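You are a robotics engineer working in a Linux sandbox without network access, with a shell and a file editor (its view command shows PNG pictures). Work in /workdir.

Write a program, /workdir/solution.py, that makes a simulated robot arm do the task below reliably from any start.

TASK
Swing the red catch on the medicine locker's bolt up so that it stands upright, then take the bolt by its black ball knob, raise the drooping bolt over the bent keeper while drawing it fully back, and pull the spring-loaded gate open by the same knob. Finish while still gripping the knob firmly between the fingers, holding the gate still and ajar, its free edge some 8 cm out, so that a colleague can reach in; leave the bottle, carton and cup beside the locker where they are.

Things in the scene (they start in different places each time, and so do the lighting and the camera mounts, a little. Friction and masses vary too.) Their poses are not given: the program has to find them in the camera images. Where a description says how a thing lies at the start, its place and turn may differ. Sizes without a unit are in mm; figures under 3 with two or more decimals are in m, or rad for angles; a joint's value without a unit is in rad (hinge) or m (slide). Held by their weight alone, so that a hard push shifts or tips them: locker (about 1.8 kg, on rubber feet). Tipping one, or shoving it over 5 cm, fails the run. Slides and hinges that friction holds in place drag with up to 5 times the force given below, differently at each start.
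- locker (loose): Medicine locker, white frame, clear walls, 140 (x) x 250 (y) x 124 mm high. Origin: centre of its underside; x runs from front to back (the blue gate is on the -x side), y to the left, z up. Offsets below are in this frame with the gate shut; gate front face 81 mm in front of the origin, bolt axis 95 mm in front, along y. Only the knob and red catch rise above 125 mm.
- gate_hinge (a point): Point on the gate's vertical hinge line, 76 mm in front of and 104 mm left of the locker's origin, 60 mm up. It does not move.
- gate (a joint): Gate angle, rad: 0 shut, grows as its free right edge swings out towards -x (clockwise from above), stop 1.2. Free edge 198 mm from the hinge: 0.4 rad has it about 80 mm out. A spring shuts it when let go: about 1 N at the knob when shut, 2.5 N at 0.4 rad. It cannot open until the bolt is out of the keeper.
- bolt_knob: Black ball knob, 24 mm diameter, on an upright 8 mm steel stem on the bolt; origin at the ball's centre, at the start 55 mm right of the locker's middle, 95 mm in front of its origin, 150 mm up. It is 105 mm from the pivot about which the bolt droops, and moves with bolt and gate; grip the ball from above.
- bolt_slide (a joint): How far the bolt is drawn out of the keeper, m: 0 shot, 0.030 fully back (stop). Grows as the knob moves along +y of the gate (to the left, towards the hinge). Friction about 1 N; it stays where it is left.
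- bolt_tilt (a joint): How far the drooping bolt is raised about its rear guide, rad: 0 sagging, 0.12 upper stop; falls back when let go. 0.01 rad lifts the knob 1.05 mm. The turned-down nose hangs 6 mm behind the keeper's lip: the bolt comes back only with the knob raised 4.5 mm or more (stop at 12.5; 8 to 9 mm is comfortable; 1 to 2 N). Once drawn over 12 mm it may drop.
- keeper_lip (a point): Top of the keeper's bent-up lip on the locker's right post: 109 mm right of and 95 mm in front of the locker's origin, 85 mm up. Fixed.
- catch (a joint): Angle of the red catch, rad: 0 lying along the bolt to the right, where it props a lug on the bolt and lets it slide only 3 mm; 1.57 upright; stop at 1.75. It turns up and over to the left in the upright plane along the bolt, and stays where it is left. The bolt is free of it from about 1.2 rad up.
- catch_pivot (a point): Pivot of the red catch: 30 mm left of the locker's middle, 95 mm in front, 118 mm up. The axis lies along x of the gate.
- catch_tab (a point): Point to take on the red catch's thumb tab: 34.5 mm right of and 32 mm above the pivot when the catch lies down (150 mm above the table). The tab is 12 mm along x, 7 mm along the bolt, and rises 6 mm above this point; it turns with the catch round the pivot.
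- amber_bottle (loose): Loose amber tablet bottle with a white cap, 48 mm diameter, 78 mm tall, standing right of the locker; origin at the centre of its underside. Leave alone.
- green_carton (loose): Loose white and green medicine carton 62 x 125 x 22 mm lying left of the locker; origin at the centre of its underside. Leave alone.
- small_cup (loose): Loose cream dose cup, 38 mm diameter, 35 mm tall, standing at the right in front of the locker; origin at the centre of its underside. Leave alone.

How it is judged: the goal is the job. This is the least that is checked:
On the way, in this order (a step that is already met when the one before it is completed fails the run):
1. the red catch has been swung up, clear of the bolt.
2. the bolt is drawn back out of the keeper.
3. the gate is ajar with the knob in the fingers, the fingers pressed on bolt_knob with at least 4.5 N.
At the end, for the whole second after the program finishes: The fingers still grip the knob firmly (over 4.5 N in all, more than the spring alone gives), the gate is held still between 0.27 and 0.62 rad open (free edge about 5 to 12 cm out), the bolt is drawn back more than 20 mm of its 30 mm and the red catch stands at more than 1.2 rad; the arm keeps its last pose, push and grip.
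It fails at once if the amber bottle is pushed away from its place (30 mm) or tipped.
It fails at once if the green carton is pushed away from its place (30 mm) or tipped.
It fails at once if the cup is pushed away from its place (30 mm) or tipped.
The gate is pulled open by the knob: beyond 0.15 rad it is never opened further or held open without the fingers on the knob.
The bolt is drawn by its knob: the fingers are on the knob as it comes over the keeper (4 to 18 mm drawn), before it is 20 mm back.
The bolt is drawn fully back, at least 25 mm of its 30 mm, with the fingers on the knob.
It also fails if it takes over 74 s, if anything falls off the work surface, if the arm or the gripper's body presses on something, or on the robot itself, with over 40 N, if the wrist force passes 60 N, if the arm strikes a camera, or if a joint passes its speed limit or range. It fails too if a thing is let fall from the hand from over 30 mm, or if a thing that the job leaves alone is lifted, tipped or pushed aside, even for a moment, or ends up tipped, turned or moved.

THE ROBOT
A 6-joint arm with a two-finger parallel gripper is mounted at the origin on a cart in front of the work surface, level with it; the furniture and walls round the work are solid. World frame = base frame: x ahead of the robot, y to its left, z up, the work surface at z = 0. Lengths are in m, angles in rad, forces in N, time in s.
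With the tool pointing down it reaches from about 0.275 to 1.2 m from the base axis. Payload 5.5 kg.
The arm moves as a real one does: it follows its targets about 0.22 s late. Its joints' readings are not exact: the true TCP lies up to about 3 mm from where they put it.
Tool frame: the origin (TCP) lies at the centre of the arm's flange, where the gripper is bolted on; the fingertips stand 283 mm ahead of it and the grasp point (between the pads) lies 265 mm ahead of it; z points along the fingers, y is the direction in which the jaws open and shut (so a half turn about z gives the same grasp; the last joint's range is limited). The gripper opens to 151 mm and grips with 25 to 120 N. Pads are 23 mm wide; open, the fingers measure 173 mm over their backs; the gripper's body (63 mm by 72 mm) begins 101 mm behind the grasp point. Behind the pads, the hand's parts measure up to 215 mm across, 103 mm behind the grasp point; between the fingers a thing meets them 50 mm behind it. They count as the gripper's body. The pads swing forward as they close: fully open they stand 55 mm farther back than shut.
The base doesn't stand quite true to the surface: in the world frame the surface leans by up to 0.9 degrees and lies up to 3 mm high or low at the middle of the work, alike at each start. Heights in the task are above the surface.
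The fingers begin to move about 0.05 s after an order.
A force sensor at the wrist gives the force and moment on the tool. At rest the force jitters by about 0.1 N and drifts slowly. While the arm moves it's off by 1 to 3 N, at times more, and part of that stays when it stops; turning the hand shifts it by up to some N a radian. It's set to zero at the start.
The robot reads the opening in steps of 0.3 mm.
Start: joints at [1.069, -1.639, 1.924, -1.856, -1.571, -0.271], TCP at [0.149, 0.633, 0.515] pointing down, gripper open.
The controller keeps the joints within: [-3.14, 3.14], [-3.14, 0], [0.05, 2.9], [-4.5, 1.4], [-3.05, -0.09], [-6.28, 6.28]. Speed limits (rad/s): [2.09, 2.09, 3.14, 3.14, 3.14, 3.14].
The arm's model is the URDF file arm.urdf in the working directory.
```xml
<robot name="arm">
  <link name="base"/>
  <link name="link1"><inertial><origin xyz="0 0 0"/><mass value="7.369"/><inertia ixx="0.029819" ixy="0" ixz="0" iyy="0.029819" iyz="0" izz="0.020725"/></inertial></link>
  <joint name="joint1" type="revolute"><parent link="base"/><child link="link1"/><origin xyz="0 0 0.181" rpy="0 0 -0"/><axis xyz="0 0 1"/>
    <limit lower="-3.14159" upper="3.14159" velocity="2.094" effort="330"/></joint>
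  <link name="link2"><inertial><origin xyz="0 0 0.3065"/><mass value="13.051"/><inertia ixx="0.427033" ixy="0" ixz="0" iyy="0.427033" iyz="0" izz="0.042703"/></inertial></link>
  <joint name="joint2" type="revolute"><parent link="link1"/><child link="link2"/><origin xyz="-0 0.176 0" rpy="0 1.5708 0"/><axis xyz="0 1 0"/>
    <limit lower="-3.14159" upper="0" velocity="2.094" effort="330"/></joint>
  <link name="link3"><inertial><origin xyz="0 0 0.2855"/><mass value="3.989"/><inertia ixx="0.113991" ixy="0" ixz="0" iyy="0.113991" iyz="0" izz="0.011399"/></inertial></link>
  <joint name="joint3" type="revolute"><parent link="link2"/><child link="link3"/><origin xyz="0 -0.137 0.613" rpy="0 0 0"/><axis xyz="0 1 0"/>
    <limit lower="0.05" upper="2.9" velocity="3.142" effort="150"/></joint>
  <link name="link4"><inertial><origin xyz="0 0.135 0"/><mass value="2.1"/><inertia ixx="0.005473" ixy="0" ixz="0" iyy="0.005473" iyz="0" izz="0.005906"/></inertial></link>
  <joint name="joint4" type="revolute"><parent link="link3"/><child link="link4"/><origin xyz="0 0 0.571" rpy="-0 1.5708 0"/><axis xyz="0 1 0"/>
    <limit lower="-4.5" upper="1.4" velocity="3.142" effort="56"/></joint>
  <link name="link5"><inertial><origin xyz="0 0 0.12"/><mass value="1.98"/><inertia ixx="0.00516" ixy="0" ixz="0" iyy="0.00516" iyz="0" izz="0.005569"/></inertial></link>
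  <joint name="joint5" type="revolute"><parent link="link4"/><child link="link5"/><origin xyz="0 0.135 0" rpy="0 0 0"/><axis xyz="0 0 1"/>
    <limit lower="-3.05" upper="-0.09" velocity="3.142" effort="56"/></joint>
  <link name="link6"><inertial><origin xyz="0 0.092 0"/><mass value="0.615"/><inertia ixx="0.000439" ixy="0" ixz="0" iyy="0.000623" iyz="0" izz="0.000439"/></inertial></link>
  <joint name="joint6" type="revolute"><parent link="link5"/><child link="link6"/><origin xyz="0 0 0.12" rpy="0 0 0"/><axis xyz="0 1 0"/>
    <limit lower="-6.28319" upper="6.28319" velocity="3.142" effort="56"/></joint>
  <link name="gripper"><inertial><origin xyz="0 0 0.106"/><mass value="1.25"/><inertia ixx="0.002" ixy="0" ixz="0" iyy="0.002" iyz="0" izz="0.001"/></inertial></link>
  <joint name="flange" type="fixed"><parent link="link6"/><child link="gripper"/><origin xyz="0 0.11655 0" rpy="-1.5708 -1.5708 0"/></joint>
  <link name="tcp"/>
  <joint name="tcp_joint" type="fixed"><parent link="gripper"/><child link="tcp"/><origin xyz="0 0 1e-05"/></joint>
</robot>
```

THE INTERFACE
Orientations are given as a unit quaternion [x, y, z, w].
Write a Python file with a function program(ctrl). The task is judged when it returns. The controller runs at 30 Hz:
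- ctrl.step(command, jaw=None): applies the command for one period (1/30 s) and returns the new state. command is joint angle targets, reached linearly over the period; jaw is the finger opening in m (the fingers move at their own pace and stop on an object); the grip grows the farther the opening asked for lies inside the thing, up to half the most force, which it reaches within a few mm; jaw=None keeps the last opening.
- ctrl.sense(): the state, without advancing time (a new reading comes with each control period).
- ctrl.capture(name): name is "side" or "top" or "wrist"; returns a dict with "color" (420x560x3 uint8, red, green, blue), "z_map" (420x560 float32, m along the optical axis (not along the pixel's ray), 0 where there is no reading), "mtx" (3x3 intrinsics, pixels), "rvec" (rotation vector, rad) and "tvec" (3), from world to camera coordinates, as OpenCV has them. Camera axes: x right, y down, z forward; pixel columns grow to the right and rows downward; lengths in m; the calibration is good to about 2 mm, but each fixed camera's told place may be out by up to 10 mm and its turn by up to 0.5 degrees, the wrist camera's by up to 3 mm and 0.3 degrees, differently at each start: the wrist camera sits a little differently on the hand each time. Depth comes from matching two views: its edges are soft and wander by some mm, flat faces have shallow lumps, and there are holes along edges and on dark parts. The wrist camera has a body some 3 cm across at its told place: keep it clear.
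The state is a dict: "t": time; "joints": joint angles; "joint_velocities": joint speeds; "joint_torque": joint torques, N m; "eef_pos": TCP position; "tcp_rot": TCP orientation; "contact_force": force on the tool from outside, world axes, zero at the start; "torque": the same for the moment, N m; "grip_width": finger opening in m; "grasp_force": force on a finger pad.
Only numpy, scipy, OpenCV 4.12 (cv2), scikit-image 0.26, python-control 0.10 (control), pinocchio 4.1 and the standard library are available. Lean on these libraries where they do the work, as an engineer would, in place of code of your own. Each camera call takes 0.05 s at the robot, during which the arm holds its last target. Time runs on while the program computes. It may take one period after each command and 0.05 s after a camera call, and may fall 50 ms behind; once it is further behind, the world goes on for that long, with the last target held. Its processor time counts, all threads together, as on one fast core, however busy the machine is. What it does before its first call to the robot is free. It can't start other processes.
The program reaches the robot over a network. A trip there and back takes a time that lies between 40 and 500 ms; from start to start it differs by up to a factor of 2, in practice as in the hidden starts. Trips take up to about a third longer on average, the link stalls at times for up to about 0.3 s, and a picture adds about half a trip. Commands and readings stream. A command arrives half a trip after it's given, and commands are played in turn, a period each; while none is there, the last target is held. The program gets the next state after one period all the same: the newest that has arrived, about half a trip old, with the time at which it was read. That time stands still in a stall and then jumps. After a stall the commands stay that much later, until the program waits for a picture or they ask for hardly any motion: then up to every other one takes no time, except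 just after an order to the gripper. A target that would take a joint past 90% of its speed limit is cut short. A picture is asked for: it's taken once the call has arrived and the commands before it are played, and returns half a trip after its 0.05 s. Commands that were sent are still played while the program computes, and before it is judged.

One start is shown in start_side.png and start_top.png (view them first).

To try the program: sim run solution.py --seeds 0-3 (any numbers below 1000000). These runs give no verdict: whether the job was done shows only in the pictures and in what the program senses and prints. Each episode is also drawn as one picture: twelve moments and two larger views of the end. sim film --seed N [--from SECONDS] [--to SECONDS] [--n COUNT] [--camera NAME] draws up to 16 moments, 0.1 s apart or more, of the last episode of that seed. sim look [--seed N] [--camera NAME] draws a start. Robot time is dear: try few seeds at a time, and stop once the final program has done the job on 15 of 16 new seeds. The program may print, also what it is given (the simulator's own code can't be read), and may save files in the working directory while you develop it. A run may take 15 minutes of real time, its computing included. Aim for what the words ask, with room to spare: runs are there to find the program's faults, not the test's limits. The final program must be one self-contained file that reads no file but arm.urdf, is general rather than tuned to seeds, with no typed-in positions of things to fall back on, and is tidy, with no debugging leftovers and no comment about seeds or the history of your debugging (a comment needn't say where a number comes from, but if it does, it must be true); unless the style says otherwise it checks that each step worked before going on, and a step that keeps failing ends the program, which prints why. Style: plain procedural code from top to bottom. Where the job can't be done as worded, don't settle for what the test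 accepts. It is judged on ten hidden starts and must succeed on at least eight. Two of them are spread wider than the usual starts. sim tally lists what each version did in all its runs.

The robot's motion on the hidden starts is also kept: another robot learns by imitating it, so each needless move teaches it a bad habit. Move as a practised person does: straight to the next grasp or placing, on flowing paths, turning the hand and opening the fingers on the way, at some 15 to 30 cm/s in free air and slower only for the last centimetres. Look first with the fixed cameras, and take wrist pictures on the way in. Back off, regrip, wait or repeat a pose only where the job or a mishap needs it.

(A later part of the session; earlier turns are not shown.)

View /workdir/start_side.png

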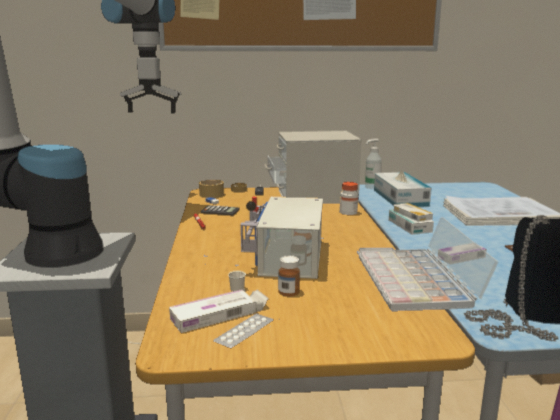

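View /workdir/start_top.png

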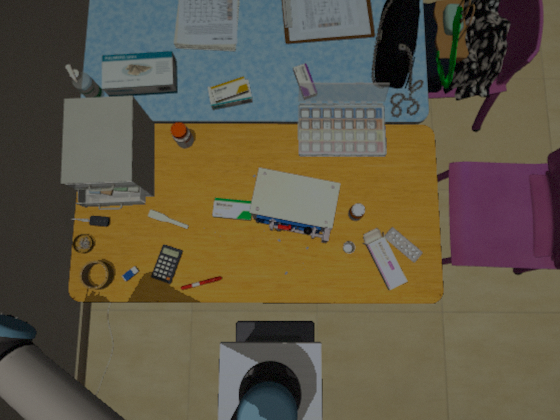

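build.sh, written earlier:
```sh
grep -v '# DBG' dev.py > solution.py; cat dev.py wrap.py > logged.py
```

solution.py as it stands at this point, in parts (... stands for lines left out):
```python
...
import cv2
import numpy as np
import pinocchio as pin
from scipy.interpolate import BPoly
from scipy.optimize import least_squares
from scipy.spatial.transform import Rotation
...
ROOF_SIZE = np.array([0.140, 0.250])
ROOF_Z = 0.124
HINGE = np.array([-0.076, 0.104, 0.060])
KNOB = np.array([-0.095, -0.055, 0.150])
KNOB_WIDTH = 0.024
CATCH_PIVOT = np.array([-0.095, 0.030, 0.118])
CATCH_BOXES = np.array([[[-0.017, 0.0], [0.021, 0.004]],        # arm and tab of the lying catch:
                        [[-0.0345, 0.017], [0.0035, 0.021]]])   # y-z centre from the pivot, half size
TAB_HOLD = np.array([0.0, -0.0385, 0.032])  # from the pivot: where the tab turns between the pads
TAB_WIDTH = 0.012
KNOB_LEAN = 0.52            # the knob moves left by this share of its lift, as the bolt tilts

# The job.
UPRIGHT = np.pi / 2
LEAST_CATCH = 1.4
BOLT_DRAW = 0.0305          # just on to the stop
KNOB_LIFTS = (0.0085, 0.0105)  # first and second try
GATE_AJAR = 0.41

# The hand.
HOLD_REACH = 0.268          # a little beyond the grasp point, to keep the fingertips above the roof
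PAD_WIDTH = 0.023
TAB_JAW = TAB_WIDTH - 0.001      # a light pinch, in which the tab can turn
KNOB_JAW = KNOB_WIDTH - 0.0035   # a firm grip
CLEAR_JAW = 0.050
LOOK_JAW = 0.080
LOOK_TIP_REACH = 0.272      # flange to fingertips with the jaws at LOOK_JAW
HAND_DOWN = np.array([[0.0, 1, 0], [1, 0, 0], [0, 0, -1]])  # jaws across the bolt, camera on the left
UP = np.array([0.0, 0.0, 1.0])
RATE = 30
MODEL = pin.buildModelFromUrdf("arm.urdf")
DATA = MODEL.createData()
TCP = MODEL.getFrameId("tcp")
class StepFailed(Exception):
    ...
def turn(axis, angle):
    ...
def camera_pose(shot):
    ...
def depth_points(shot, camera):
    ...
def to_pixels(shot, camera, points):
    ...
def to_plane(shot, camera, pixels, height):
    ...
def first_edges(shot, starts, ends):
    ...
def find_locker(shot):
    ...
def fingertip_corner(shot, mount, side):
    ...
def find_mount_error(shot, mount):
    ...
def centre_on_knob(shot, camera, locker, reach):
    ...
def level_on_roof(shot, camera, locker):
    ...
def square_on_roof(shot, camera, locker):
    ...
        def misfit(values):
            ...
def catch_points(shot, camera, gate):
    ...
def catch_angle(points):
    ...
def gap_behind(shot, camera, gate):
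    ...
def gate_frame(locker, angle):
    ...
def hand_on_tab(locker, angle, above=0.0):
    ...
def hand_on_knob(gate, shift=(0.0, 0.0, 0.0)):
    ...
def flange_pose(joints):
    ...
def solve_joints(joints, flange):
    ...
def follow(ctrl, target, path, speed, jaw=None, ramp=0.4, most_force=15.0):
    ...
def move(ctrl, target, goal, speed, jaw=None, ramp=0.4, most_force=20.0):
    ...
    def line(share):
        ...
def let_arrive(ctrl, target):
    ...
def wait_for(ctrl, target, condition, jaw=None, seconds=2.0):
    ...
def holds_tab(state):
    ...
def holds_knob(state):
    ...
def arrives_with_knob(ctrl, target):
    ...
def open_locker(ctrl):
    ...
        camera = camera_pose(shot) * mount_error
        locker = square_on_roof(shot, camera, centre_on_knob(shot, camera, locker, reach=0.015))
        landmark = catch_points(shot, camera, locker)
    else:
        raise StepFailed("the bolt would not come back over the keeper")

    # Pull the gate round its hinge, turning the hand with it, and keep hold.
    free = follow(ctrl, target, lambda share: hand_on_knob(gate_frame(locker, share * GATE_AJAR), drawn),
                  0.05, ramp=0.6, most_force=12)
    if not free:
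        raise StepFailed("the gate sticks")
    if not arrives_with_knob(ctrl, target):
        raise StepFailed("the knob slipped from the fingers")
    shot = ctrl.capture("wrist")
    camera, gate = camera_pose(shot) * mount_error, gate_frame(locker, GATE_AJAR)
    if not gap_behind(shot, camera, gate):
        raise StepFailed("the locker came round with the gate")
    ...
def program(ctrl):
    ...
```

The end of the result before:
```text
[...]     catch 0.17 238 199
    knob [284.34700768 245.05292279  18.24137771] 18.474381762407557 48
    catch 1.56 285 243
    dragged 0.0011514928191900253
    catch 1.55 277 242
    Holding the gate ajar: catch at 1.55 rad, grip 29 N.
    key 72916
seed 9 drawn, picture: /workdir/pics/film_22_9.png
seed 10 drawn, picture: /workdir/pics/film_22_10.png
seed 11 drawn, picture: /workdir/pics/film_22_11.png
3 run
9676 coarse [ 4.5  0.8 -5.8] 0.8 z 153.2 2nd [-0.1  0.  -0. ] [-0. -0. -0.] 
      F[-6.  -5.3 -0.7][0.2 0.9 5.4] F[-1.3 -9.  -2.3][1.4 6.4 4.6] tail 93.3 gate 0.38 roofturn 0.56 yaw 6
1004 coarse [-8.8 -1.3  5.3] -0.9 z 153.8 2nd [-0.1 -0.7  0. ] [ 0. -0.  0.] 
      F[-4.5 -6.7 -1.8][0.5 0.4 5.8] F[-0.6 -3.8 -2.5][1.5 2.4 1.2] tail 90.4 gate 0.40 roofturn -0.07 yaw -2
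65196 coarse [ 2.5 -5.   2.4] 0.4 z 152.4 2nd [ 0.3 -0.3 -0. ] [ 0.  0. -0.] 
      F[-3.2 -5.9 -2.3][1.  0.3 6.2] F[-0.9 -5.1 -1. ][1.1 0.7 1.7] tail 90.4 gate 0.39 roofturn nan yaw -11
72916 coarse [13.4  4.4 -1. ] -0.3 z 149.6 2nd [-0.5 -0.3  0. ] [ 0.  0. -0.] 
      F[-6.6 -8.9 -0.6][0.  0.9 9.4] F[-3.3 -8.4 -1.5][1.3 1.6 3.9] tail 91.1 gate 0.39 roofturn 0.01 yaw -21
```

```bash
cd /workdir; python3 - <<'E'
s=open('dev.py').read()
def rep(a,b):
    global s
    assert a in s,a
    s=s.replace(a,b)
rep('KNOB_LIFTS =','EASE_OFF = np.array([0.0, -0.001, 0.0])  # takes the push off the stop as the gate opens\nKNOB_LIFTS =')
rep('''    free = follow(ctrl, target, lambda share: hand_on_knob(gate_frame(locker, share * GATE_AJAR), drawn),
                  0.05, ramp=0.6, most_force=12)
    if not free:
''','''    def pull(share):
        return hand_on_knob(gate_frame(locker, share * GATE_AJAR), drawn + share * EASE_OFF)

    if not follow(ctrl, target, pull, 0.05, ramp=0.6, most_force=12):
''')
open('dev.py','w').write(s)
E
sh build.sh; cat solution.py; sim run solution.py --seeds 100-107 | grep -v drawn
```

```text
"""Swing the locker's red catch up, lift and draw the bolt by its knob, and hold the gate ajar.

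The hand points down with its jaws across the bolt throughout: the catch's tab can turn
between the pads, and the open fingers pass on either side of the catch on to the knob.
"""
import cv2
import numpy as np
import pinocchio as pin
from scipy.interpolate import BPoly
from scipy.optimize import least_squares
from scipy.spatial.transform import Rotation

# The locker, in its own frame (m, rad).
ROOF_SIZE = np.array([0.140, 0.250])
ROOF_Z = 0.124
HINGE = np.array([-0.076, 0.104, 0.060])
KNOB = np.array([-0.095, -0.055, 0.150])
KNOB_WIDTH = 0.024
CATCH_PIVOT = np.array([-0.095, 0.030, 0.118])
CATCH_BOXES = np.array([[[-0.017, 0.0], [0.021, 0.004]],        # arm and tab of the lying catch:
                        [[-0.0345, 0.017], [0.0035, 0.021]]])   # y-z centre from the pivot, half size
TAB_HOLD = np.array([0.0, -0.0385, 0.032])  # from the pivot: where the tab turns between the pads
TAB_WIDTH = 0.012
KNOB_LEAN = 0.52            # the knob moves left by this share of its lift, as the bolt tilts

# The job.
UPRIGHT = np.pi / 2
LEAST_CATCH = 1.4
BOLT_DRAW = 0.0305          # just on to the stop
EASE_OFF = np.array([0.0, -0.001, 0.0])  # takes the push off the stop as the gate opens
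KNOB_LIFTS = (0.0085, 0.0105)  # first and second try
GATE_AJAR = 0.41

# The hand.
HOLD_REACH = 0.268          # a little beyond the grasp point, to keep the fingertips above the roof
PAD_WIDTH = 0.023
TAB_JAW = TAB_WIDTH - 0.001      # a light pinch, in which the tab can turn
KNOB_JAW = KNOB_WIDTH - 0.0035   # a firm grip
CLEAR_JAW = 0.050
LOOK_JAW = 0.080
LOOK_TIP_REACH = 0.272      # flange to fingertips with the jaws at LOOK_JAW
HAND_DOWN = np.array([[0.0, 1, 0], [1, 0, 0], [0, 0, -1]])  # jaws across the bolt, camera on the left
UP = np.array([0.0, 0.0, 1.0])
RATE = 30

MODEL = pin.buildModelFromUrdf("arm.urdf")
DATA = MODEL.createData()
TCP = MODEL.getFrameId("tcp")


class StepFailed(Exception):
    """A step did not work; the message says why."""


def turn(axis, angle):
    return Rotation.from_euler(axis, angle).as_matrix()


# ---------------------------------------------------------------- seeing

def camera_pose(shot):
    """Pose of the camera in the world, as told."""
    rot = cv2.Rodrigues(np.asarray(shot["rvec"], float))[0]
    return pin.SE3(rot, np.asarray(shot["tvec"], float)).inverse()


def depth_points(shot, camera):
    """The depth map as points in the frame that `camera` is given in; NaN in the holes."""
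    depth = np.where(shot["z_map"] > 0, shot["z_map"], np.float32("nan"))
    rows, cols = np.indices(depth.shape, np.float32)
    matrix = np.c_[camera.rotation @ np.linalg.inv(shot["mtx"]), camera.translation]
    return cv2.transform(cv2.merge([cols * depth, rows * depth, depth]), matrix)


def to_pixels(shot, camera, points):
    image = (np.asarray(points) - camera.translation) @ camera.rotation @ shot["mtx"].T
    return image[..., :2] / image[..., 2:]


def to_plane(shot, camera, pixels, height):
    """Where the pixels' rays meet the plane z = height."""
    rays = np.insert(np.asarray(pixels, float), 2, 1.0, axis=-1)
    rays = rays @ (camera.rotation @ np.linalg.inv(shot["mtx"])).T
    return camera.translation + rays * (height - camera.translation[2]) / rays[..., 2:]


def first_edges(shot, starts, ends):
    """Sub-pixel place of the first colour edge on each line; lines without one are left out."""
    count = int(2 * np.linalg.norm(ends - starts, axis=1).max()) + 1
    lines = np.linspace(starts, ends, count, axis=1).astype(np.float32)
    colours = cv2.remap(shot["color"], lines, None, cv2.INTER_LINEAR,
                        borderMode=cv2.BORDER_REPLICATE).astype(float)
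    edges = []
    for line, colour in zip(lines, colours):
        change = np.abs(colour[4:] - colour[:-4]).max(axis=1)
        if change.max() < 20:
            continue
        first = np.argmax(change >= 20)
        peak = first + np.argmax(change[first:first + 5])
        weights = np.abs(np.diff(colour[peak:peak + 5], axis=0)).max(axis=1)
        edges.append(np.average(line[peak:peak + 4] + line[peak + 1:peak + 5], 0, weights) / 2)
    return np.reshape(edges, (-1, 2))


def find_locker(shot):
    """Rough pose of the locker from the top camera: a roof of its size with the gate beside it."""
    camera = camera_pose(shot)
    points = depth_points(shot, camera)
    hsv = cv2.cvtColor(shot["color"], cv2.COLOR_RGB2HSV)
    level = np.abs(points[..., 2] - ROOF_Z) < 0.025
    blue = points[(np.abs(hsv[..., 0] - 108.0) < 14) & (hsv[..., 1] > 110) & (points[..., 2] > 0.02)]
    disc = cv2.getStructuringElement(cv2.MORPH_ELLIPSE, (13, 13))
    mask = cv2.morphologyEx(level.astype(np.uint8), cv2.MORPH_CLOSE, np.ones((3, 3)))
    count, labels, stats, _ = cv2.connectedComponentsWithStats(cv2.morphologyEx(mask, cv2.MORPH_OPEN, disc))
    best, least_misfit = None, 0.04
    for label in range(1, count):
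        if stats[label, cv2.CC_STAT_AREA] < 1500:
            continue
        patch = labels == label
        height = np.nanmedian(points[patch][:, 2])
        colour = np.median(shot["color"][patch], axis=0)
        roof = cv2.inRange(shot["color"], 0.55 * colour, 1.8 * colour) & cv2.dilate(patch.astype(np.uint8), None)
        pixels = cv2.findNonZero(cv2.morphologyEx(roof, cv2.MORPH_OPEN, disc))
        if pixels is None:
            continue
        outline = to_plane(shot, camera, pixels[:, 0], height)[:, :2]
        centre, size, degrees = cv2.minAreaRect(outline.astype(np.float32))
        misfit = np.abs(np.sort(size) - ROOF_SIZE).max()
        if misfit < least_misfit:
            degrees = (degrees + 90 * (size[0] > size[1]) + 90) % 180 - 90
            best = pin.SE3(turn("z", np.radians(degrees)), np.r_[centre, height - ROOF_Z])
            least_misfit = misfit
    if best is None:
        raise StepFailed("the top camera shows no locker")
    blue = (blue - best.translation) @ best.rotation
    gate_x = blue[(np.abs(blue[:, :2]) < 0.11).all(axis=1), 0]
    if len(gate_x) > 20 and np.median(gate_x) > 0.05:
        best.rotation = best.rotation @ turn("z", np.pi)
    return best


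def fingertip_corner(shot, mount, side):
    """Tool x and y of a fingertip's inner corner as the wrist camera sees it; NaN if it is not seen."""
    pad = np.array([[x, side * LOOK_JAW / 2, LOOK_TIP_REACH] for x in np.linspace(-0.004, 0.002, 9)])
    across = np.array([0, side * 0.007, 0])
    edges = first_edges(shot, *to_pixels(shot, mount, [pad + across, pad - across]))
    if len(edges) < 5:
        return np.nan, np.nan
    y = np.median(to_plane(shot, mount, edges, LOOK_TIP_REACH)[:, 1])
    tip = np.array([[0, y + side * inset, LOOK_TIP_REACH] for inset in np.linspace(0.004, 0.008, 7)])
    edges = first_edges(shot, *to_pixels(shot, mount, [tip + [0.003, 0, 0], tip + [0.02, 0, 0]]))
    if len(edges) < 4:
        return np.nan, np.nan
    return np.median(to_plane(shot, mount, edges, LOOK_TIP_REACH)[:, 0]), y


def find_mount_error(shot, mount):
    """Shift of the wrist camera from its told mount, from where it sees the fingertips."""
    shifts = np.array([np.subtract([PAD_WIDTH / 2, side * LOOK_JAW / 2], fingertip_corner(shot, mount, side))
                       for side in (-1, 1)])
    shifts = shifts[(np.abs(shifts) < 0.005).all(axis=1)]
    if not len(shifts):
        print("The fingertips were not seen; using the wrist camera's mount as told.")
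        return pin.SE3.Identity()
    return pin.SE3(np.eye(3), mount.rotation.T @ np.r_[shifts.mean(axis=0), 0])


def centre_on_knob(shot, camera, locker, reach):
    """The locker's pose, shifted by up to `reach` to match the dark outline of the ball."""
    camera = locker.actInv(camera)
    scale = shot["mtx"][0, 0] / camera.actInv(KNOB)[2]
    radius = scale * KNOB_WIDTH / 2
    span = np.arange(-int(radius) - 4, int(radius) + 5)
    distance = np.hypot(*np.meshgrid(span, span))
    inside, ring = distance < radius - 1, np.abs(distance - radius - 2.5) < 1.5
    brightness = np.log(shot["color"].max(axis=2) + np.float32(20))
    contrast = cv2.filter2D(brightness, -1, ring / ring.sum() - inside / inside.sum())
    window = np.zeros(contrast.shape, np.uint8)
    cv2.circle(window, to_pixels(shot, camera, KNOB).astype(int).tolist(), int(scale * reach), 1, -1)
    centre = np.array(cv2.minMaxLoc(contrast, window)[3], float)
    angles = np.linspace(0, 2 * np.pi, 48, endpoint=False)
    spokes = np.c_[np.cos(angles), np.sin(angles)]
    edges = first_edges(shot, centre + (radius - 4) * spokes, centre + (radius + 4) * spokes)
    if len(edges) >= 24:
        fit = least_squares(lambda c: np.linalg.norm(edges - c[:2], axis=1) - c[2],
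                            np.r_[centre, radius], loss="cauchy", f_scale=0.4)
        if np.sum(np.abs(fit.fun) < 0.8) >= 24 and abs(fit.x[2] - radius) < 1.5:
            return locker * pin.SE3(np.eye(3), to_plane(shot, camera, fit.x[:2], KNOB[2]) - KNOB)
    raise StepFailed("the wrist camera shows no knob")


def level_on_roof(shot, camera, locker):
    """The locker's pose with the height and lean of the roof in the depth map."""
    points = depth_points(shot, locker.actInv(camera))[::2, ::2].reshape(-1, 3) - [0, 0, ROOF_Z]
    points = points[(np.abs(points) < [0.05, 0.10, 0.025]).all(axis=1)]
    if len(points) < 500:
        raise StepFailed("the wrist camera shows no roof")
    points = points[np.abs(points[:, 2] - np.median(points[:, 2])) < 0.004]
    slope_x, slope_y, rise = np.linalg.lstsq(np.insert(points[:, :2], 2, 1, axis=1), points[:, 2], rcond=None)[0]
    lean = turn("xy", [slope_y, -slope_x])
    return locker * pin.SE3(lean, (ROOF_Z + rise) * UP - lean @ (ROOF_Z * UP))


def square_on_roof(shot, camera, locker):
    """The locker's pose, turned about the knob to match the front, back and left edges of the roof."""
    camera = locker.actInv(camera)
    edges, sides = [], []
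    normals = np.array([[-1.0, 0], [1, 0], [0, 1]])
    for side, normal in enumerate(normals):
        rim = (normal + np.outer(np.linspace(-0.9, 0.9, 50), normal[::-1])) * ROOF_SIZE / 2
        lines = np.insert([rim - 0.006 * normal, rim + 0.006 * normal], 2, ROOF_Z, axis=-1)
        found = to_plane(shot, camera, first_edges(shot, *to_pixels(shot, camera, lines)), ROOF_Z)
        edges.extend(found)
        sides.extend([side] * len(found))
    if len(edges) >= 50:
        def misfit(values):
            points = (edges - KNOB) @ turn("z", values[3]) + KNOB
            outward = np.sum(points[:, :2] * normals[sides], axis=1)
            return outward - np.abs(normals[sides]) @ ROOF_SIZE / 2 - values[sides]
        fit = least_squares(misfit, np.zeros(4), loss="soft_l1", f_scale=0.0003)
        fit = least_squares(misfit, fit.x, loss="cauchy", f_scale=0.0003)
        if np.sum(np.abs(fit.fun) < 0.0007) >= 40:
            yaw = turn("z", fit.x[3])
            return locker * pin.SE3(yaw, KNOB - yaw @ KNOB)
    raise StepFailed("the wrist camera shows no straight roof edges")


def catch_points(shot, camera, gate):
    """The red depth points round the catch's pivot, measured from it along the gate's axes."""
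    red, green, blue = cv2.split(shot["color"].astype(np.int16))
    points = depth_points(shot, gate.actInv(camera))[(red > green + 15) & (red + blue > 2 * green + 15)]
    points = points[(np.abs(points - CATCH_PIVOT) < [0.007, 0.06, 0.06]).all(axis=1)] - CATCH_PIVOT
    if len(points) < 50:
        raise StepFailed("the wrist camera shows no red catch")
    return points


def catch_angle(points):
    """The angle at which the catch's L shape best fits its points."""
    points = points[::len(points) // 300 + 1]
    angles = np.arange(0.0, 1.8, 0.01)
    lying = (points @ turn("x", -angles[:, None]))[..., None, 1:]
    off_surface = np.abs((np.abs(lying - CATCH_BOXES[:, 0]) - CATCH_BOXES[:, 1]).max(axis=3).min(axis=2))
    best = np.argmin(np.minimum(off_surface, 0.003).sum(axis=1))
    if np.sum(off_surface[best] < 0.002) < 0.3 * len(points):
        raise StepFailed("the red catch is not where the locker's pose puts it")
    return angles[best]


def gap_behind(shot, camera, gate):
    """Whether there is open space behind the gate, where the roof lies when it is shut."""
    points = depth_points(shot, gate.actInv(camera))[::2, ::2]
    return (np.abs(points - [-0.060, 0.015, ROOF_Z]) < [0.006, 0.015, 0.004]).all(axis=2).sum() < 40


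# ---------------------------------------------------------------- moving

def gate_frame(locker, angle):
    """The locker's frame carried round the hinge with the gate."""
    swing = turn("z", -angle)
    return locker * pin.SE3(swing, HINGE - swing @ HINGE)


def hand_on_tab(locker, angle, above=0.0):
    return locker * pin.SE3(HAND_DOWN, CATCH_PIVOT + turn("x", -angle) @ TAB_HOLD + (HOLD_REACH + above) * UP)


def hand_on_knob(gate, shift=(0.0, 0.0, 0.0)):
    return gate * pin.SE3(HAND_DOWN, KNOB + shift + HOLD_REACH * UP)


def flange_pose(joints):
    pin.framesForwardKinematics(MODEL, DATA, joints)
    return DATA.oMf[TCP].copy()


def solve_joints(joints, flange):
    """The joint angles next to `joints` that put the flange at the given pose."""
    for _ in range(20):
        error = pin.log6(flange_pose(joints).actInv(flange)).vector
        in_range = (joints > MODEL.lowerPositionLimit) & (joints < MODEL.upperPositionLimit)
        if np.abs(error).max() < 1e-6 and in_range.all():
            return joints
        joints = joints + np.linalg.solve(pin.computeFrameJacobian(MODEL, DATA, joints, TCP), error)
    raise StepFailed("the arm cannot reach the next pose")


def follow(ctrl, target, path, speed, jaw=None, ramp=0.4, most_force=15.0):
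    """Carry the flange along path(0..1), keeping the joint targets in `target` up to date.

    Returns False, stopping short, if the wrist force changes by more than `most_force`.
    """
    shares = np.linspace(0, 1, 60)
    places = np.array([path(share).translation.copy() for share in shares])
    lengths = np.r_[0, np.cumsum(np.linalg.norm(np.diff(places, axis=0), axis=1))]
    cruise = np.ones(int(max(lengths[-1] / speed, ramp / 2) * RATE) + 1)
    pace = np.convolve(cruise, np.hanning(int(ramp * RATE) + 2)[1:-1])
    force_before = np.array(ctrl.sense()["contact_force"])
    for share in np.interp(np.cumsum(pace) / pace.sum() * lengths[-1], lengths, shares):
        target[:] = solve_joints(target, path(share))
        state = ctrl.step(target.copy(), jaw)
        if np.linalg.norm(state["contact_force"] - force_before) > most_force:
            return False
    return True


def move(ctrl, target, goal, speed, jaw=None, ramp=0.4, most_force=20.0):
    """Move the flange straight to `goal`, turning the hand and setting the jaws on the way."""
    start = flange_pose(target)
    twist = pin.log3(start.rotation.T @ goal.rotation)

    def line(share):
        return pin.SE3(start.rotation @ pin.exp3(share * twist),
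                       start.translation + share * (goal.translation - start.translation))

    if not follow(ctrl, target, line, speed, jaw, ramp, most_force):
        raise StepFailed("the hand ran into something")


def let_arrive(ctrl, target):
    """Hold the target for as long as the arm lags behind the fingers."""
    for _ in range(6):
        ctrl.step(target.copy())


def wait_for(ctrl, target, condition, jaw=None, seconds=2.0):
    """Hold the target until the state meets `condition`; False if it does not in time."""
    return any(condition(ctrl.step(target.copy(), jaw)) for _ in range(int(seconds * RATE)))


def holds_tab(state):
    return state["grasp_force"] > 4 and abs(state["grip_width"] - TAB_WIDTH) < 0.003


def holds_knob(state):
    return state["grasp_force"] > 12 and abs(state["grip_width"] - KNOB_WIDTH) < 0.004


def arrives_with_knob(ctrl, target):
    goal = flange_pose(target).translation.copy()
    return wait_for(ctrl, target, lambda s: holds_knob(s) and np.linalg.norm(s["eef_pos"] - goal) < 0.003)


# ---------------------------------------------------------------- the job

def open_locker(ctrl):
    target = np.array(ctrl.sense()["joints"], float)

    # Find the locker from above, go over its catch and measure it from there.
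    locker = find_locker(ctrl.capture("top"))
    mount = flange_pose(target).actInv(camera_pose(ctrl.capture("wrist")))
    move(ctrl, target, hand_on_tab(locker, 0.0, above=0.06), 0.29, LOOK_JAW, ramp=0.8)
    shot = ctrl.capture("wrist")
    mount_error = find_mount_error(shot, mount)
    camera = camera_pose(shot) * mount_error
    locker = level_on_roof(shot, camera, locker)
    locker = centre_on_knob(shot, camera, locker, reach=0.035)
    locker = square_on_roof(shot, camera, locker)
    catch = catch_angle(catch_points(shot, camera, locker))

    # Pinch the tab, swing it up and pass on to the knob, where the camera checks the catch.
    for _ in range(3):
        move(ctrl, target, hand_on_tab(locker, catch), 0.12, CLEAR_JAW)
        if wait_for(ctrl, target, holds_tab, TAB_JAW):
            follow(ctrl, target, lambda share: hand_on_tab(locker, catch + share * (UPRIGHT - catch)), 0.07)
            let_arrive(ctrl, target)
        move(ctrl, target, hand_on_knob(locker), 0.17, CLEAR_JAW, ramp=0.5)
        shot = ctrl.capture("wrist")
        camera = camera_pose(shot) * mount_error
        locker = centre_on_knob(shot, camera, locker, reach=0.015)
        landmark = catch_points(shot, camera, locker)
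        catch = catch_angle(landmark)
        if catch > LEAST_CATCH:
            break
    else:
        raise StepFailed("the red catch would not stand up")

    # Grip the knob, then raise the bolt and draw it back in one stroke.
    # A stuck bolt would drag the locker along, which shows as a shift of the catch.
    for lift in KNOB_LIFTS:
        if np.linalg.norm(hand_on_knob(locker).actInv(flange_pose(target)).translation) > 0.001:
            move(ctrl, target, hand_on_knob(locker), 0.05, ramp=0.2)
        raised = np.array([0.0, KNOB_LEAN * lift, lift])
        drawn = raised + [0.0, BOLT_DRAW, 0.0]
        stroke = BPoly(np.array([np.zeros(3), raised, raised, raised, drawn])[:, None], [0, 1])
        if wait_for(ctrl, target, holds_knob, KNOB_JAW):
            free = follow(ctrl, target, lambda share: hand_on_knob(locker, stroke(share)), 0.035, most_force=12)
            shot = ctrl.capture("wrist")
            seen = catch_points(shot, camera_pose(shot) * mount_error, locker)
            dragged = np.median(seen[:, 1]) - np.median(landmark[:, 1])
            if free and dragged < 0.004 and arrives_with_knob(ctrl, target):
                break
            jaw = KNOB_JAW if holds_knob(ctrl.sense()) else CLEAR_JAW
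            move(ctrl, target, hand_on_knob(locker), 0.035, jaw, most_force=45)
        wait_for(ctrl, target, lambda s: s["grip_width"] > CLEAR_JAW - 0.005, CLEAR_JAW)
        shot = ctrl.capture("wrist")
        camera = camera_pose(shot) * mount_error
        locker = square_on_roof(shot, camera, centre_on_knob(shot, camera, locker, reach=0.015))
        landmark = catch_points(shot, camera, locker)
    else:
        raise StepFailed("the bolt would not come back over the keeper")

    # Pull the gate round its hinge, turning the hand with it, and keep hold.
    def pull(share):
        return hand_on_knob(gate_frame(locker, share * GATE_AJAR), drawn + share * EASE_OFF)

    if not follow(ctrl, target, pull, 0.05, ramp=0.6, most_force=12):
        raise StepFailed("the gate sticks")
    if not arrives_with_knob(ctrl, target):
        raise StepFailed("the knob slipped from the fingers")
    shot = ctrl.capture("wrist")
    camera, gate = camera_pose(shot) * mount_error, gate_frame(locker, GATE_AJAR)
    if not gap_behind(shot, camera, gate):
        raise StepFailed("the locker came round with the gate")
    catch = catch_angle(catch_points(shot, camera, gate))
    if catch < LEAST_CATCH:
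        raise StepFailed("the red catch has dropped")
    print(f"Holding the gate ajar: catch at {catch:.2f} rad, grip {ctrl.sense()['grasp_force']:.0f} N.")


def program(ctrl):
    try:
        open_locker(ctrl)
    except StepFailed as why:
        print(f"Stopped: {why}.")
seed 100: ran (15.56 s)
  peaks (forces smoothed over 0.04 s; joint_speed as a share of its limit): {'wrist_N': 9.79, 'joint_speed': 0.31}
  printed:
    Holding the gate ajar: catch at 1.53 rad, grip 28 N.
seed 101: ran (14.47 s)
  peaks (forces smoothed over 0.04 s; joint_speed as a share of its limit): {'wrist_N': 6.73, 'joint_speed': 0.38}
  printed:
    Holding the gate ajar: catch at 1.51 rad, grip 26 N.
seed 102: ran (14.35 s)
  peaks (forces smoothed over 0.04 s; joint_speed as a share of its limit): {'wrist_N': 8.68, 'joint_speed': 0.31}
  printed:
    Holding the gate ajar: catch at 1.48 rad, grip 29 N.
seed 103: ran (15.51 s)
  peaks (forces smoothed over 0.04 s; joint_speed as a share of its limit): {'wrist_N': 5.88, 'joint_speed': 0.39}
  printed:
    Holding the gate ajar: catch at 1.56 rad, grip 27 N.
seed 104: ran (14.02 s)
  peaks (forces smoothed over 0.04 s; joint_speed as a share of its limit): {'wrist_N': 9.04, 'joint_speed': 0.28}
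  printed:
    Holding the gate ajar: catch at 1.48 rad, grip 28 N.
seed 105: ran (15.53 s)
  peaks (forces smoothed over 0.04 s; joint_speed as a share of its limit): {'wrist_N': 7.93, 'joint_speed': 0.33}
  printed:
    Holding the gate ajar: catch at 1.45 rad, grip 28 N.
seed 106: ran (14.91 s)
  peaks (forces smoothed over 0.04 s; joint_speed as a share of its limit): {'wrist_N': 4.95, 'joint_speed': 0.37}
  printed:
    Holding the gate ajar: catch at 1.62 rad, grip 26 N.
seed 107: ran (15.83 s)
  peaks (forces smoothed over 0.04 s; joint_speed as a share of its limit): {'wrist_N': 6.9, 'joint_speed': 0.32}
  printed:
    Holding the gate ajar: catch at 1.46 rad, grip 27 N.
8 run
```

```bash
cd /workdir; sim run solution.py --seeds 108-115 | grep -v drawn; python3 - <<'E'
import cv2,glob,numpy as np
for name,rg in (('v',range(100,108)),('w',range(108,116))):
    ims=[cv2.resize(cv2.imread(sorted(glob.glob(f'pics/film_*_{s}.png'))[-1])[675:],None,fx=.75,fy=.75,interpolation=3) for s in rg]
    cv2.imwrite(name+'.png',np.vstack([np.hstack(ims[i:i+2]) for i in range(0,8,2)]))
E
cp $(ls pics/film_*_115.png|tail -1) x.png; sim tally
```

View /workdir/v.png

View /workdir/w.png

View /workdir/x.png

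```text
seed 108: ran (15.53 s)
  peaks (forces smoothed over 0.04 s; joint_speed as a share of its limit): {'wrist_N': 9.06, 'joint_speed': 0.3}
  printed:
    Holding the gate ajar: catch at 1.48 rad, grip 28 N.
seed 109: ran (15.11 s)
  peaks (forces smoothed over 0.04 s; joint_speed as a share of its limit): {'wrist_N': 11.07, 'joint_speed': 0.28}
  printed:
    Holding the gate ajar: catch at 1.49 rad, grip 27 N.
seed 110: ran (14.87 s)
  peaks (forces smoothed over 0.04 s; joint_speed as a share of its limit): {'wrist_N': 6.88, 'joint_speed': 0.36}
  printed:
    Holding the gate ajar: catch at 1.49 rad, grip 27 N.
seed 111: ran (14.96 s)
  peaks (forces smoothed over 0.04 s; joint_speed as a share of its limit): {'wrist_N': 5.03, 'joint_speed': 0.37}
  printed:
    Holding the gate ajar: catch at 1.55 rad, grip 28 N.
seed 112: ran (14.04 s)
  peaks (forces smoothed over 0.04 s; joint_speed as a share of its limit): {'wrist_N': 10.81, 'joint_speed': 0.28}
  printed:
    Holding the gate ajar: catch at 1.50 rad, grip 27 N.
seed 113: ran (14.67 s)
  peaks (forces smoothed over 0.04 s; joint_speed as a share of its limit): {'wrist_N': 6.24, 'joint_speed': 0.32}
  printed:
    Holding the gate ajar: catch at 1.57 rad, grip 28 N.
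seed 114: ran (15.78 s)
  peaks (forces smoothed over 0.04 s; joint_speed as a share of its limit): {'wrist_N': 7.54, 'joint_speed': 0.35}
  printed:
    Holding the gate ajar: catch at 1.55 rad, grip 29 N.
seed 115: ran (15.82 s)
  peaks (forces smoothed over 0.04 s; joint_speed as a share of its limit): {'wrist_N': 8.92, 'joint_speed': 0.3}
  printed:
    Holding the gate ajar: catch at 1.47 rad, grip 30 N.
8 run
version 1, probe0.py: 6 runs, on seeds 0-5; peak wrist force 0 N, highest fall 0 mm, largest shift of a thing to be left alone 0 mm
version 2, probe1.py: 2 runs, on seeds 0-1; peak wrist force 1 N, highest fall 0 mm, largest shift of a thing to be left alone 0 mm
version 3, probe2.py: 1 runs, on seeds 1; peak wrist force 15 N, highest fall 0 mm, largest shift of a thing to be left alone 0 mm
version 4, logged.py: 4 runs, on seeds 0-3; peak wrist force 10 N, highest fall 0 mm, largest shift of a thing to be left alone 0 mm
version 5, logged.py: 4 runs, on seeds 4-7; peak wrist force 10 N, highest fall 0 mm, largest shift of a thing to be left alone 0 mm
version 6, forced.py: 1 runs, on seeds 8; peak wrist force 10 N, highest fall 0 mm, largest shift of a thing to be left alone 24 mm
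version 7, forced.py: 1 runs, on seeds 8; peak wrist force 10 N, highest fall 0 mm, largest shift of a thing to be left alone 19 mm
version 8, logged.py: 3 runs, on seeds 9-11; peak wrist force 12 N, highest fall 0 mm, largest shift of a thing to be left alone 0 mm
version 9, solution.py as it stands: 16 runs, on seeds 100-115; peak wrist force 11 N, highest fall 0 mm, largest shift of a thing to be left alone 1 mm
```

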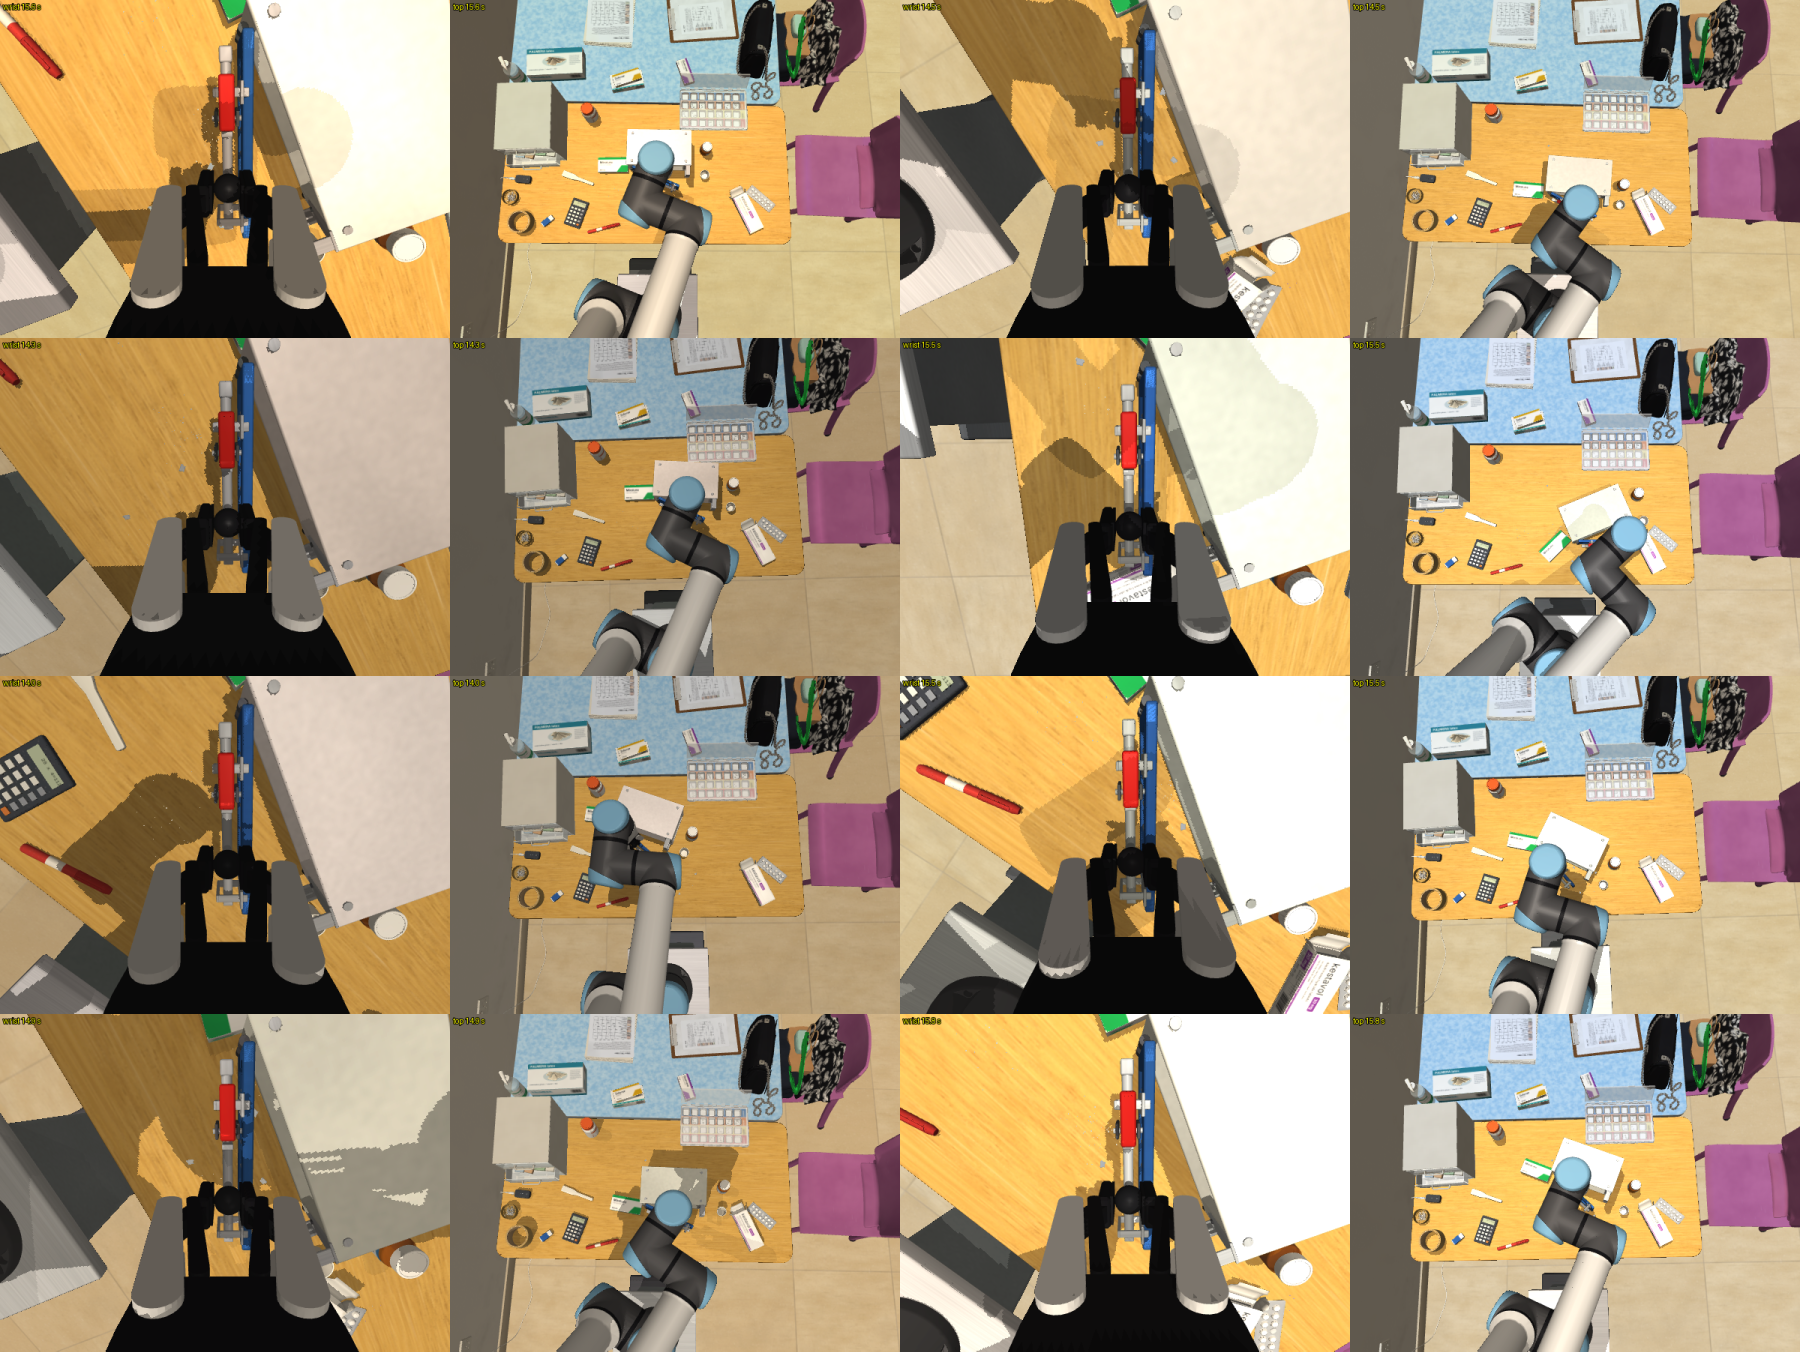

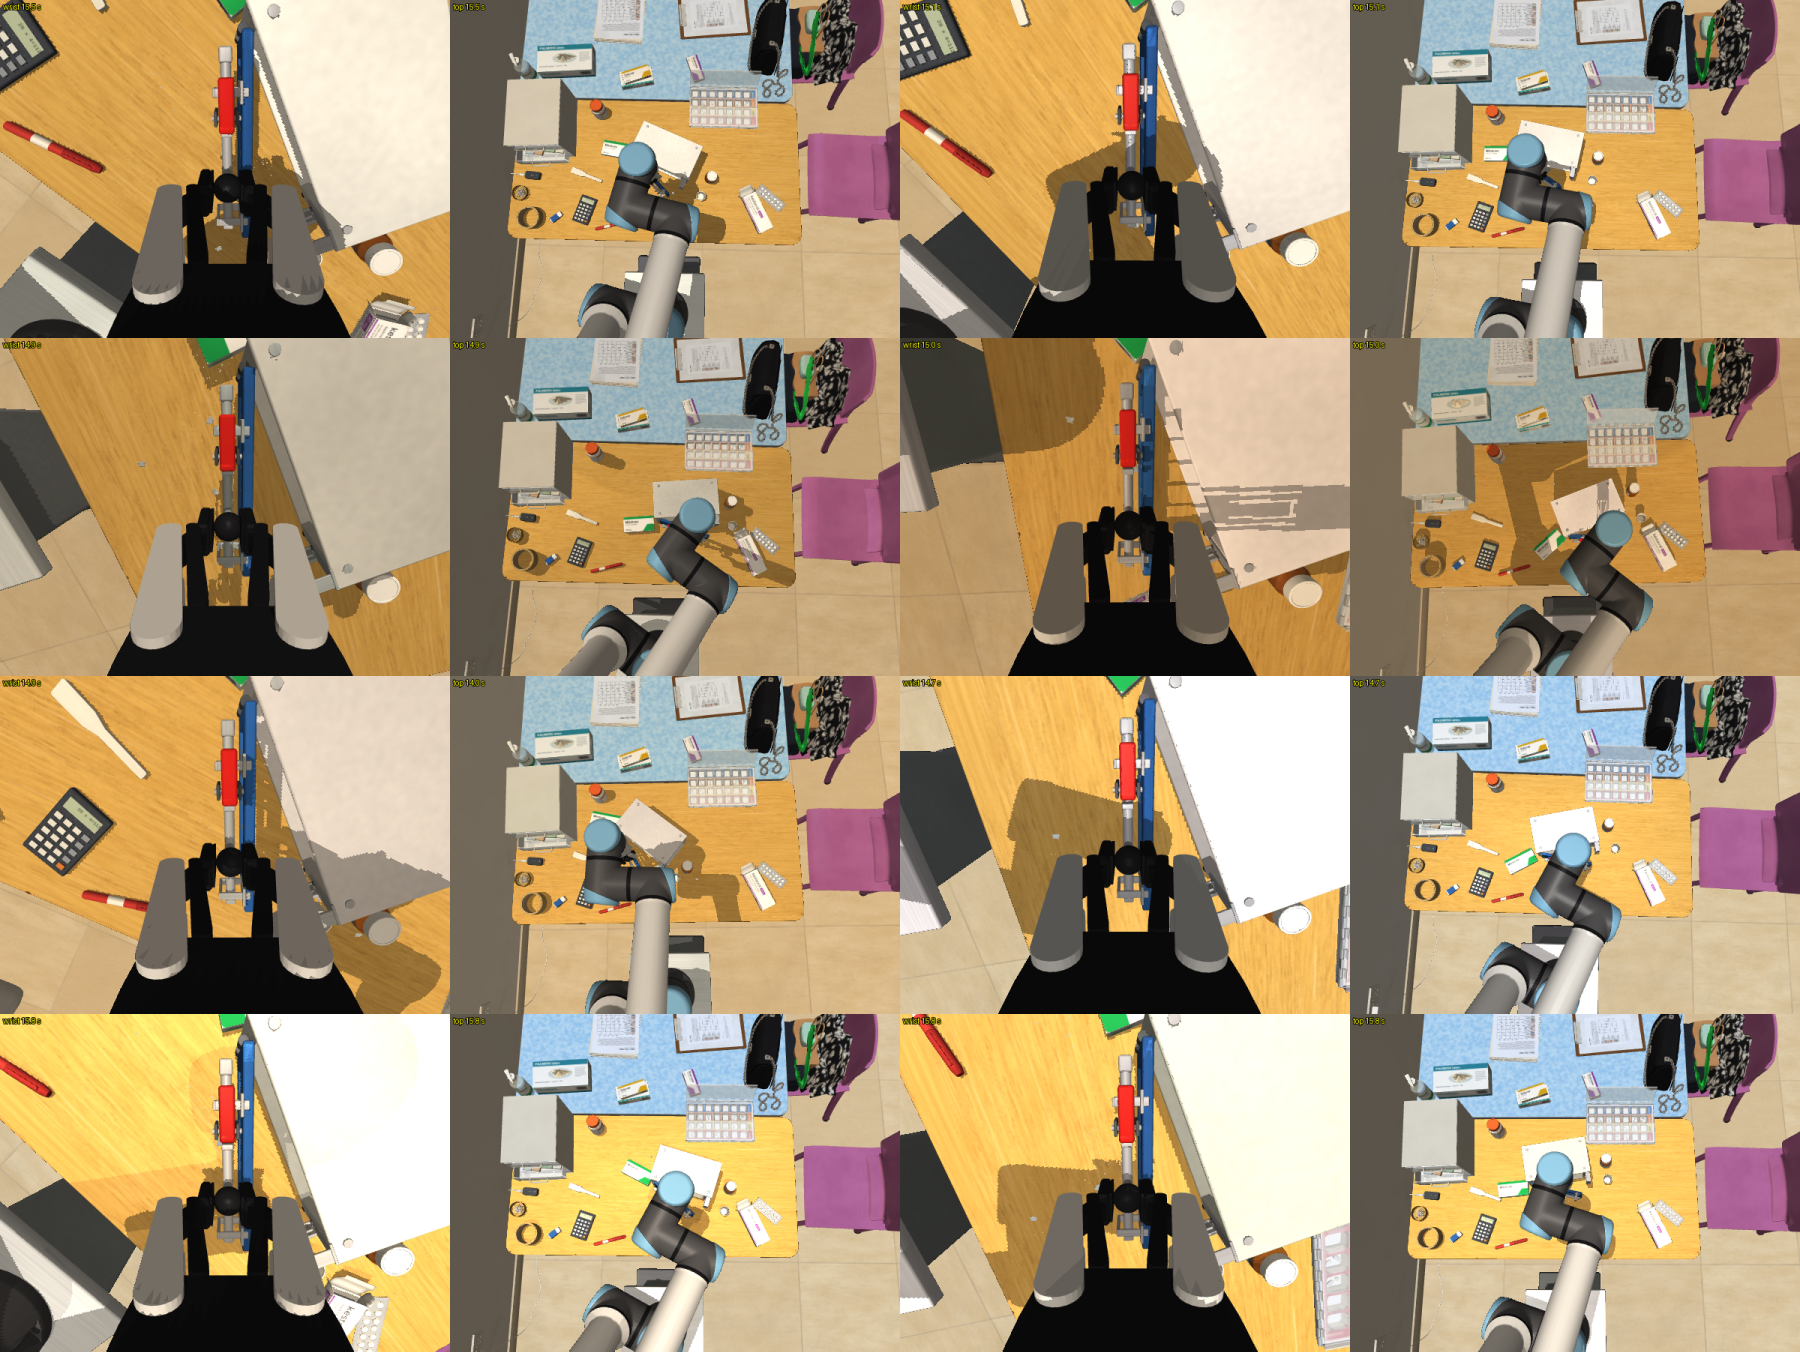

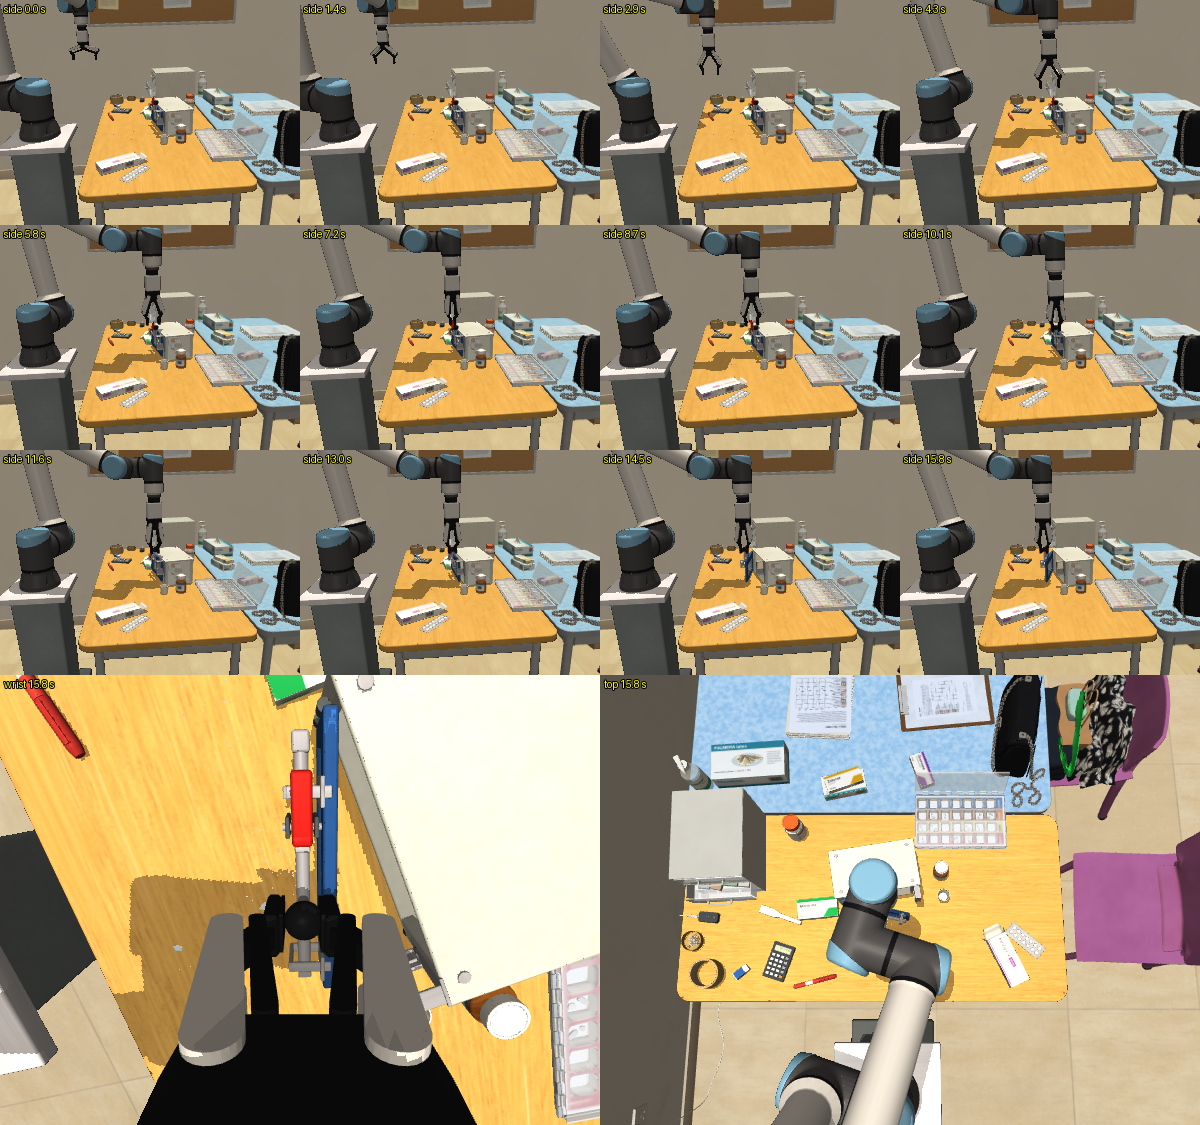

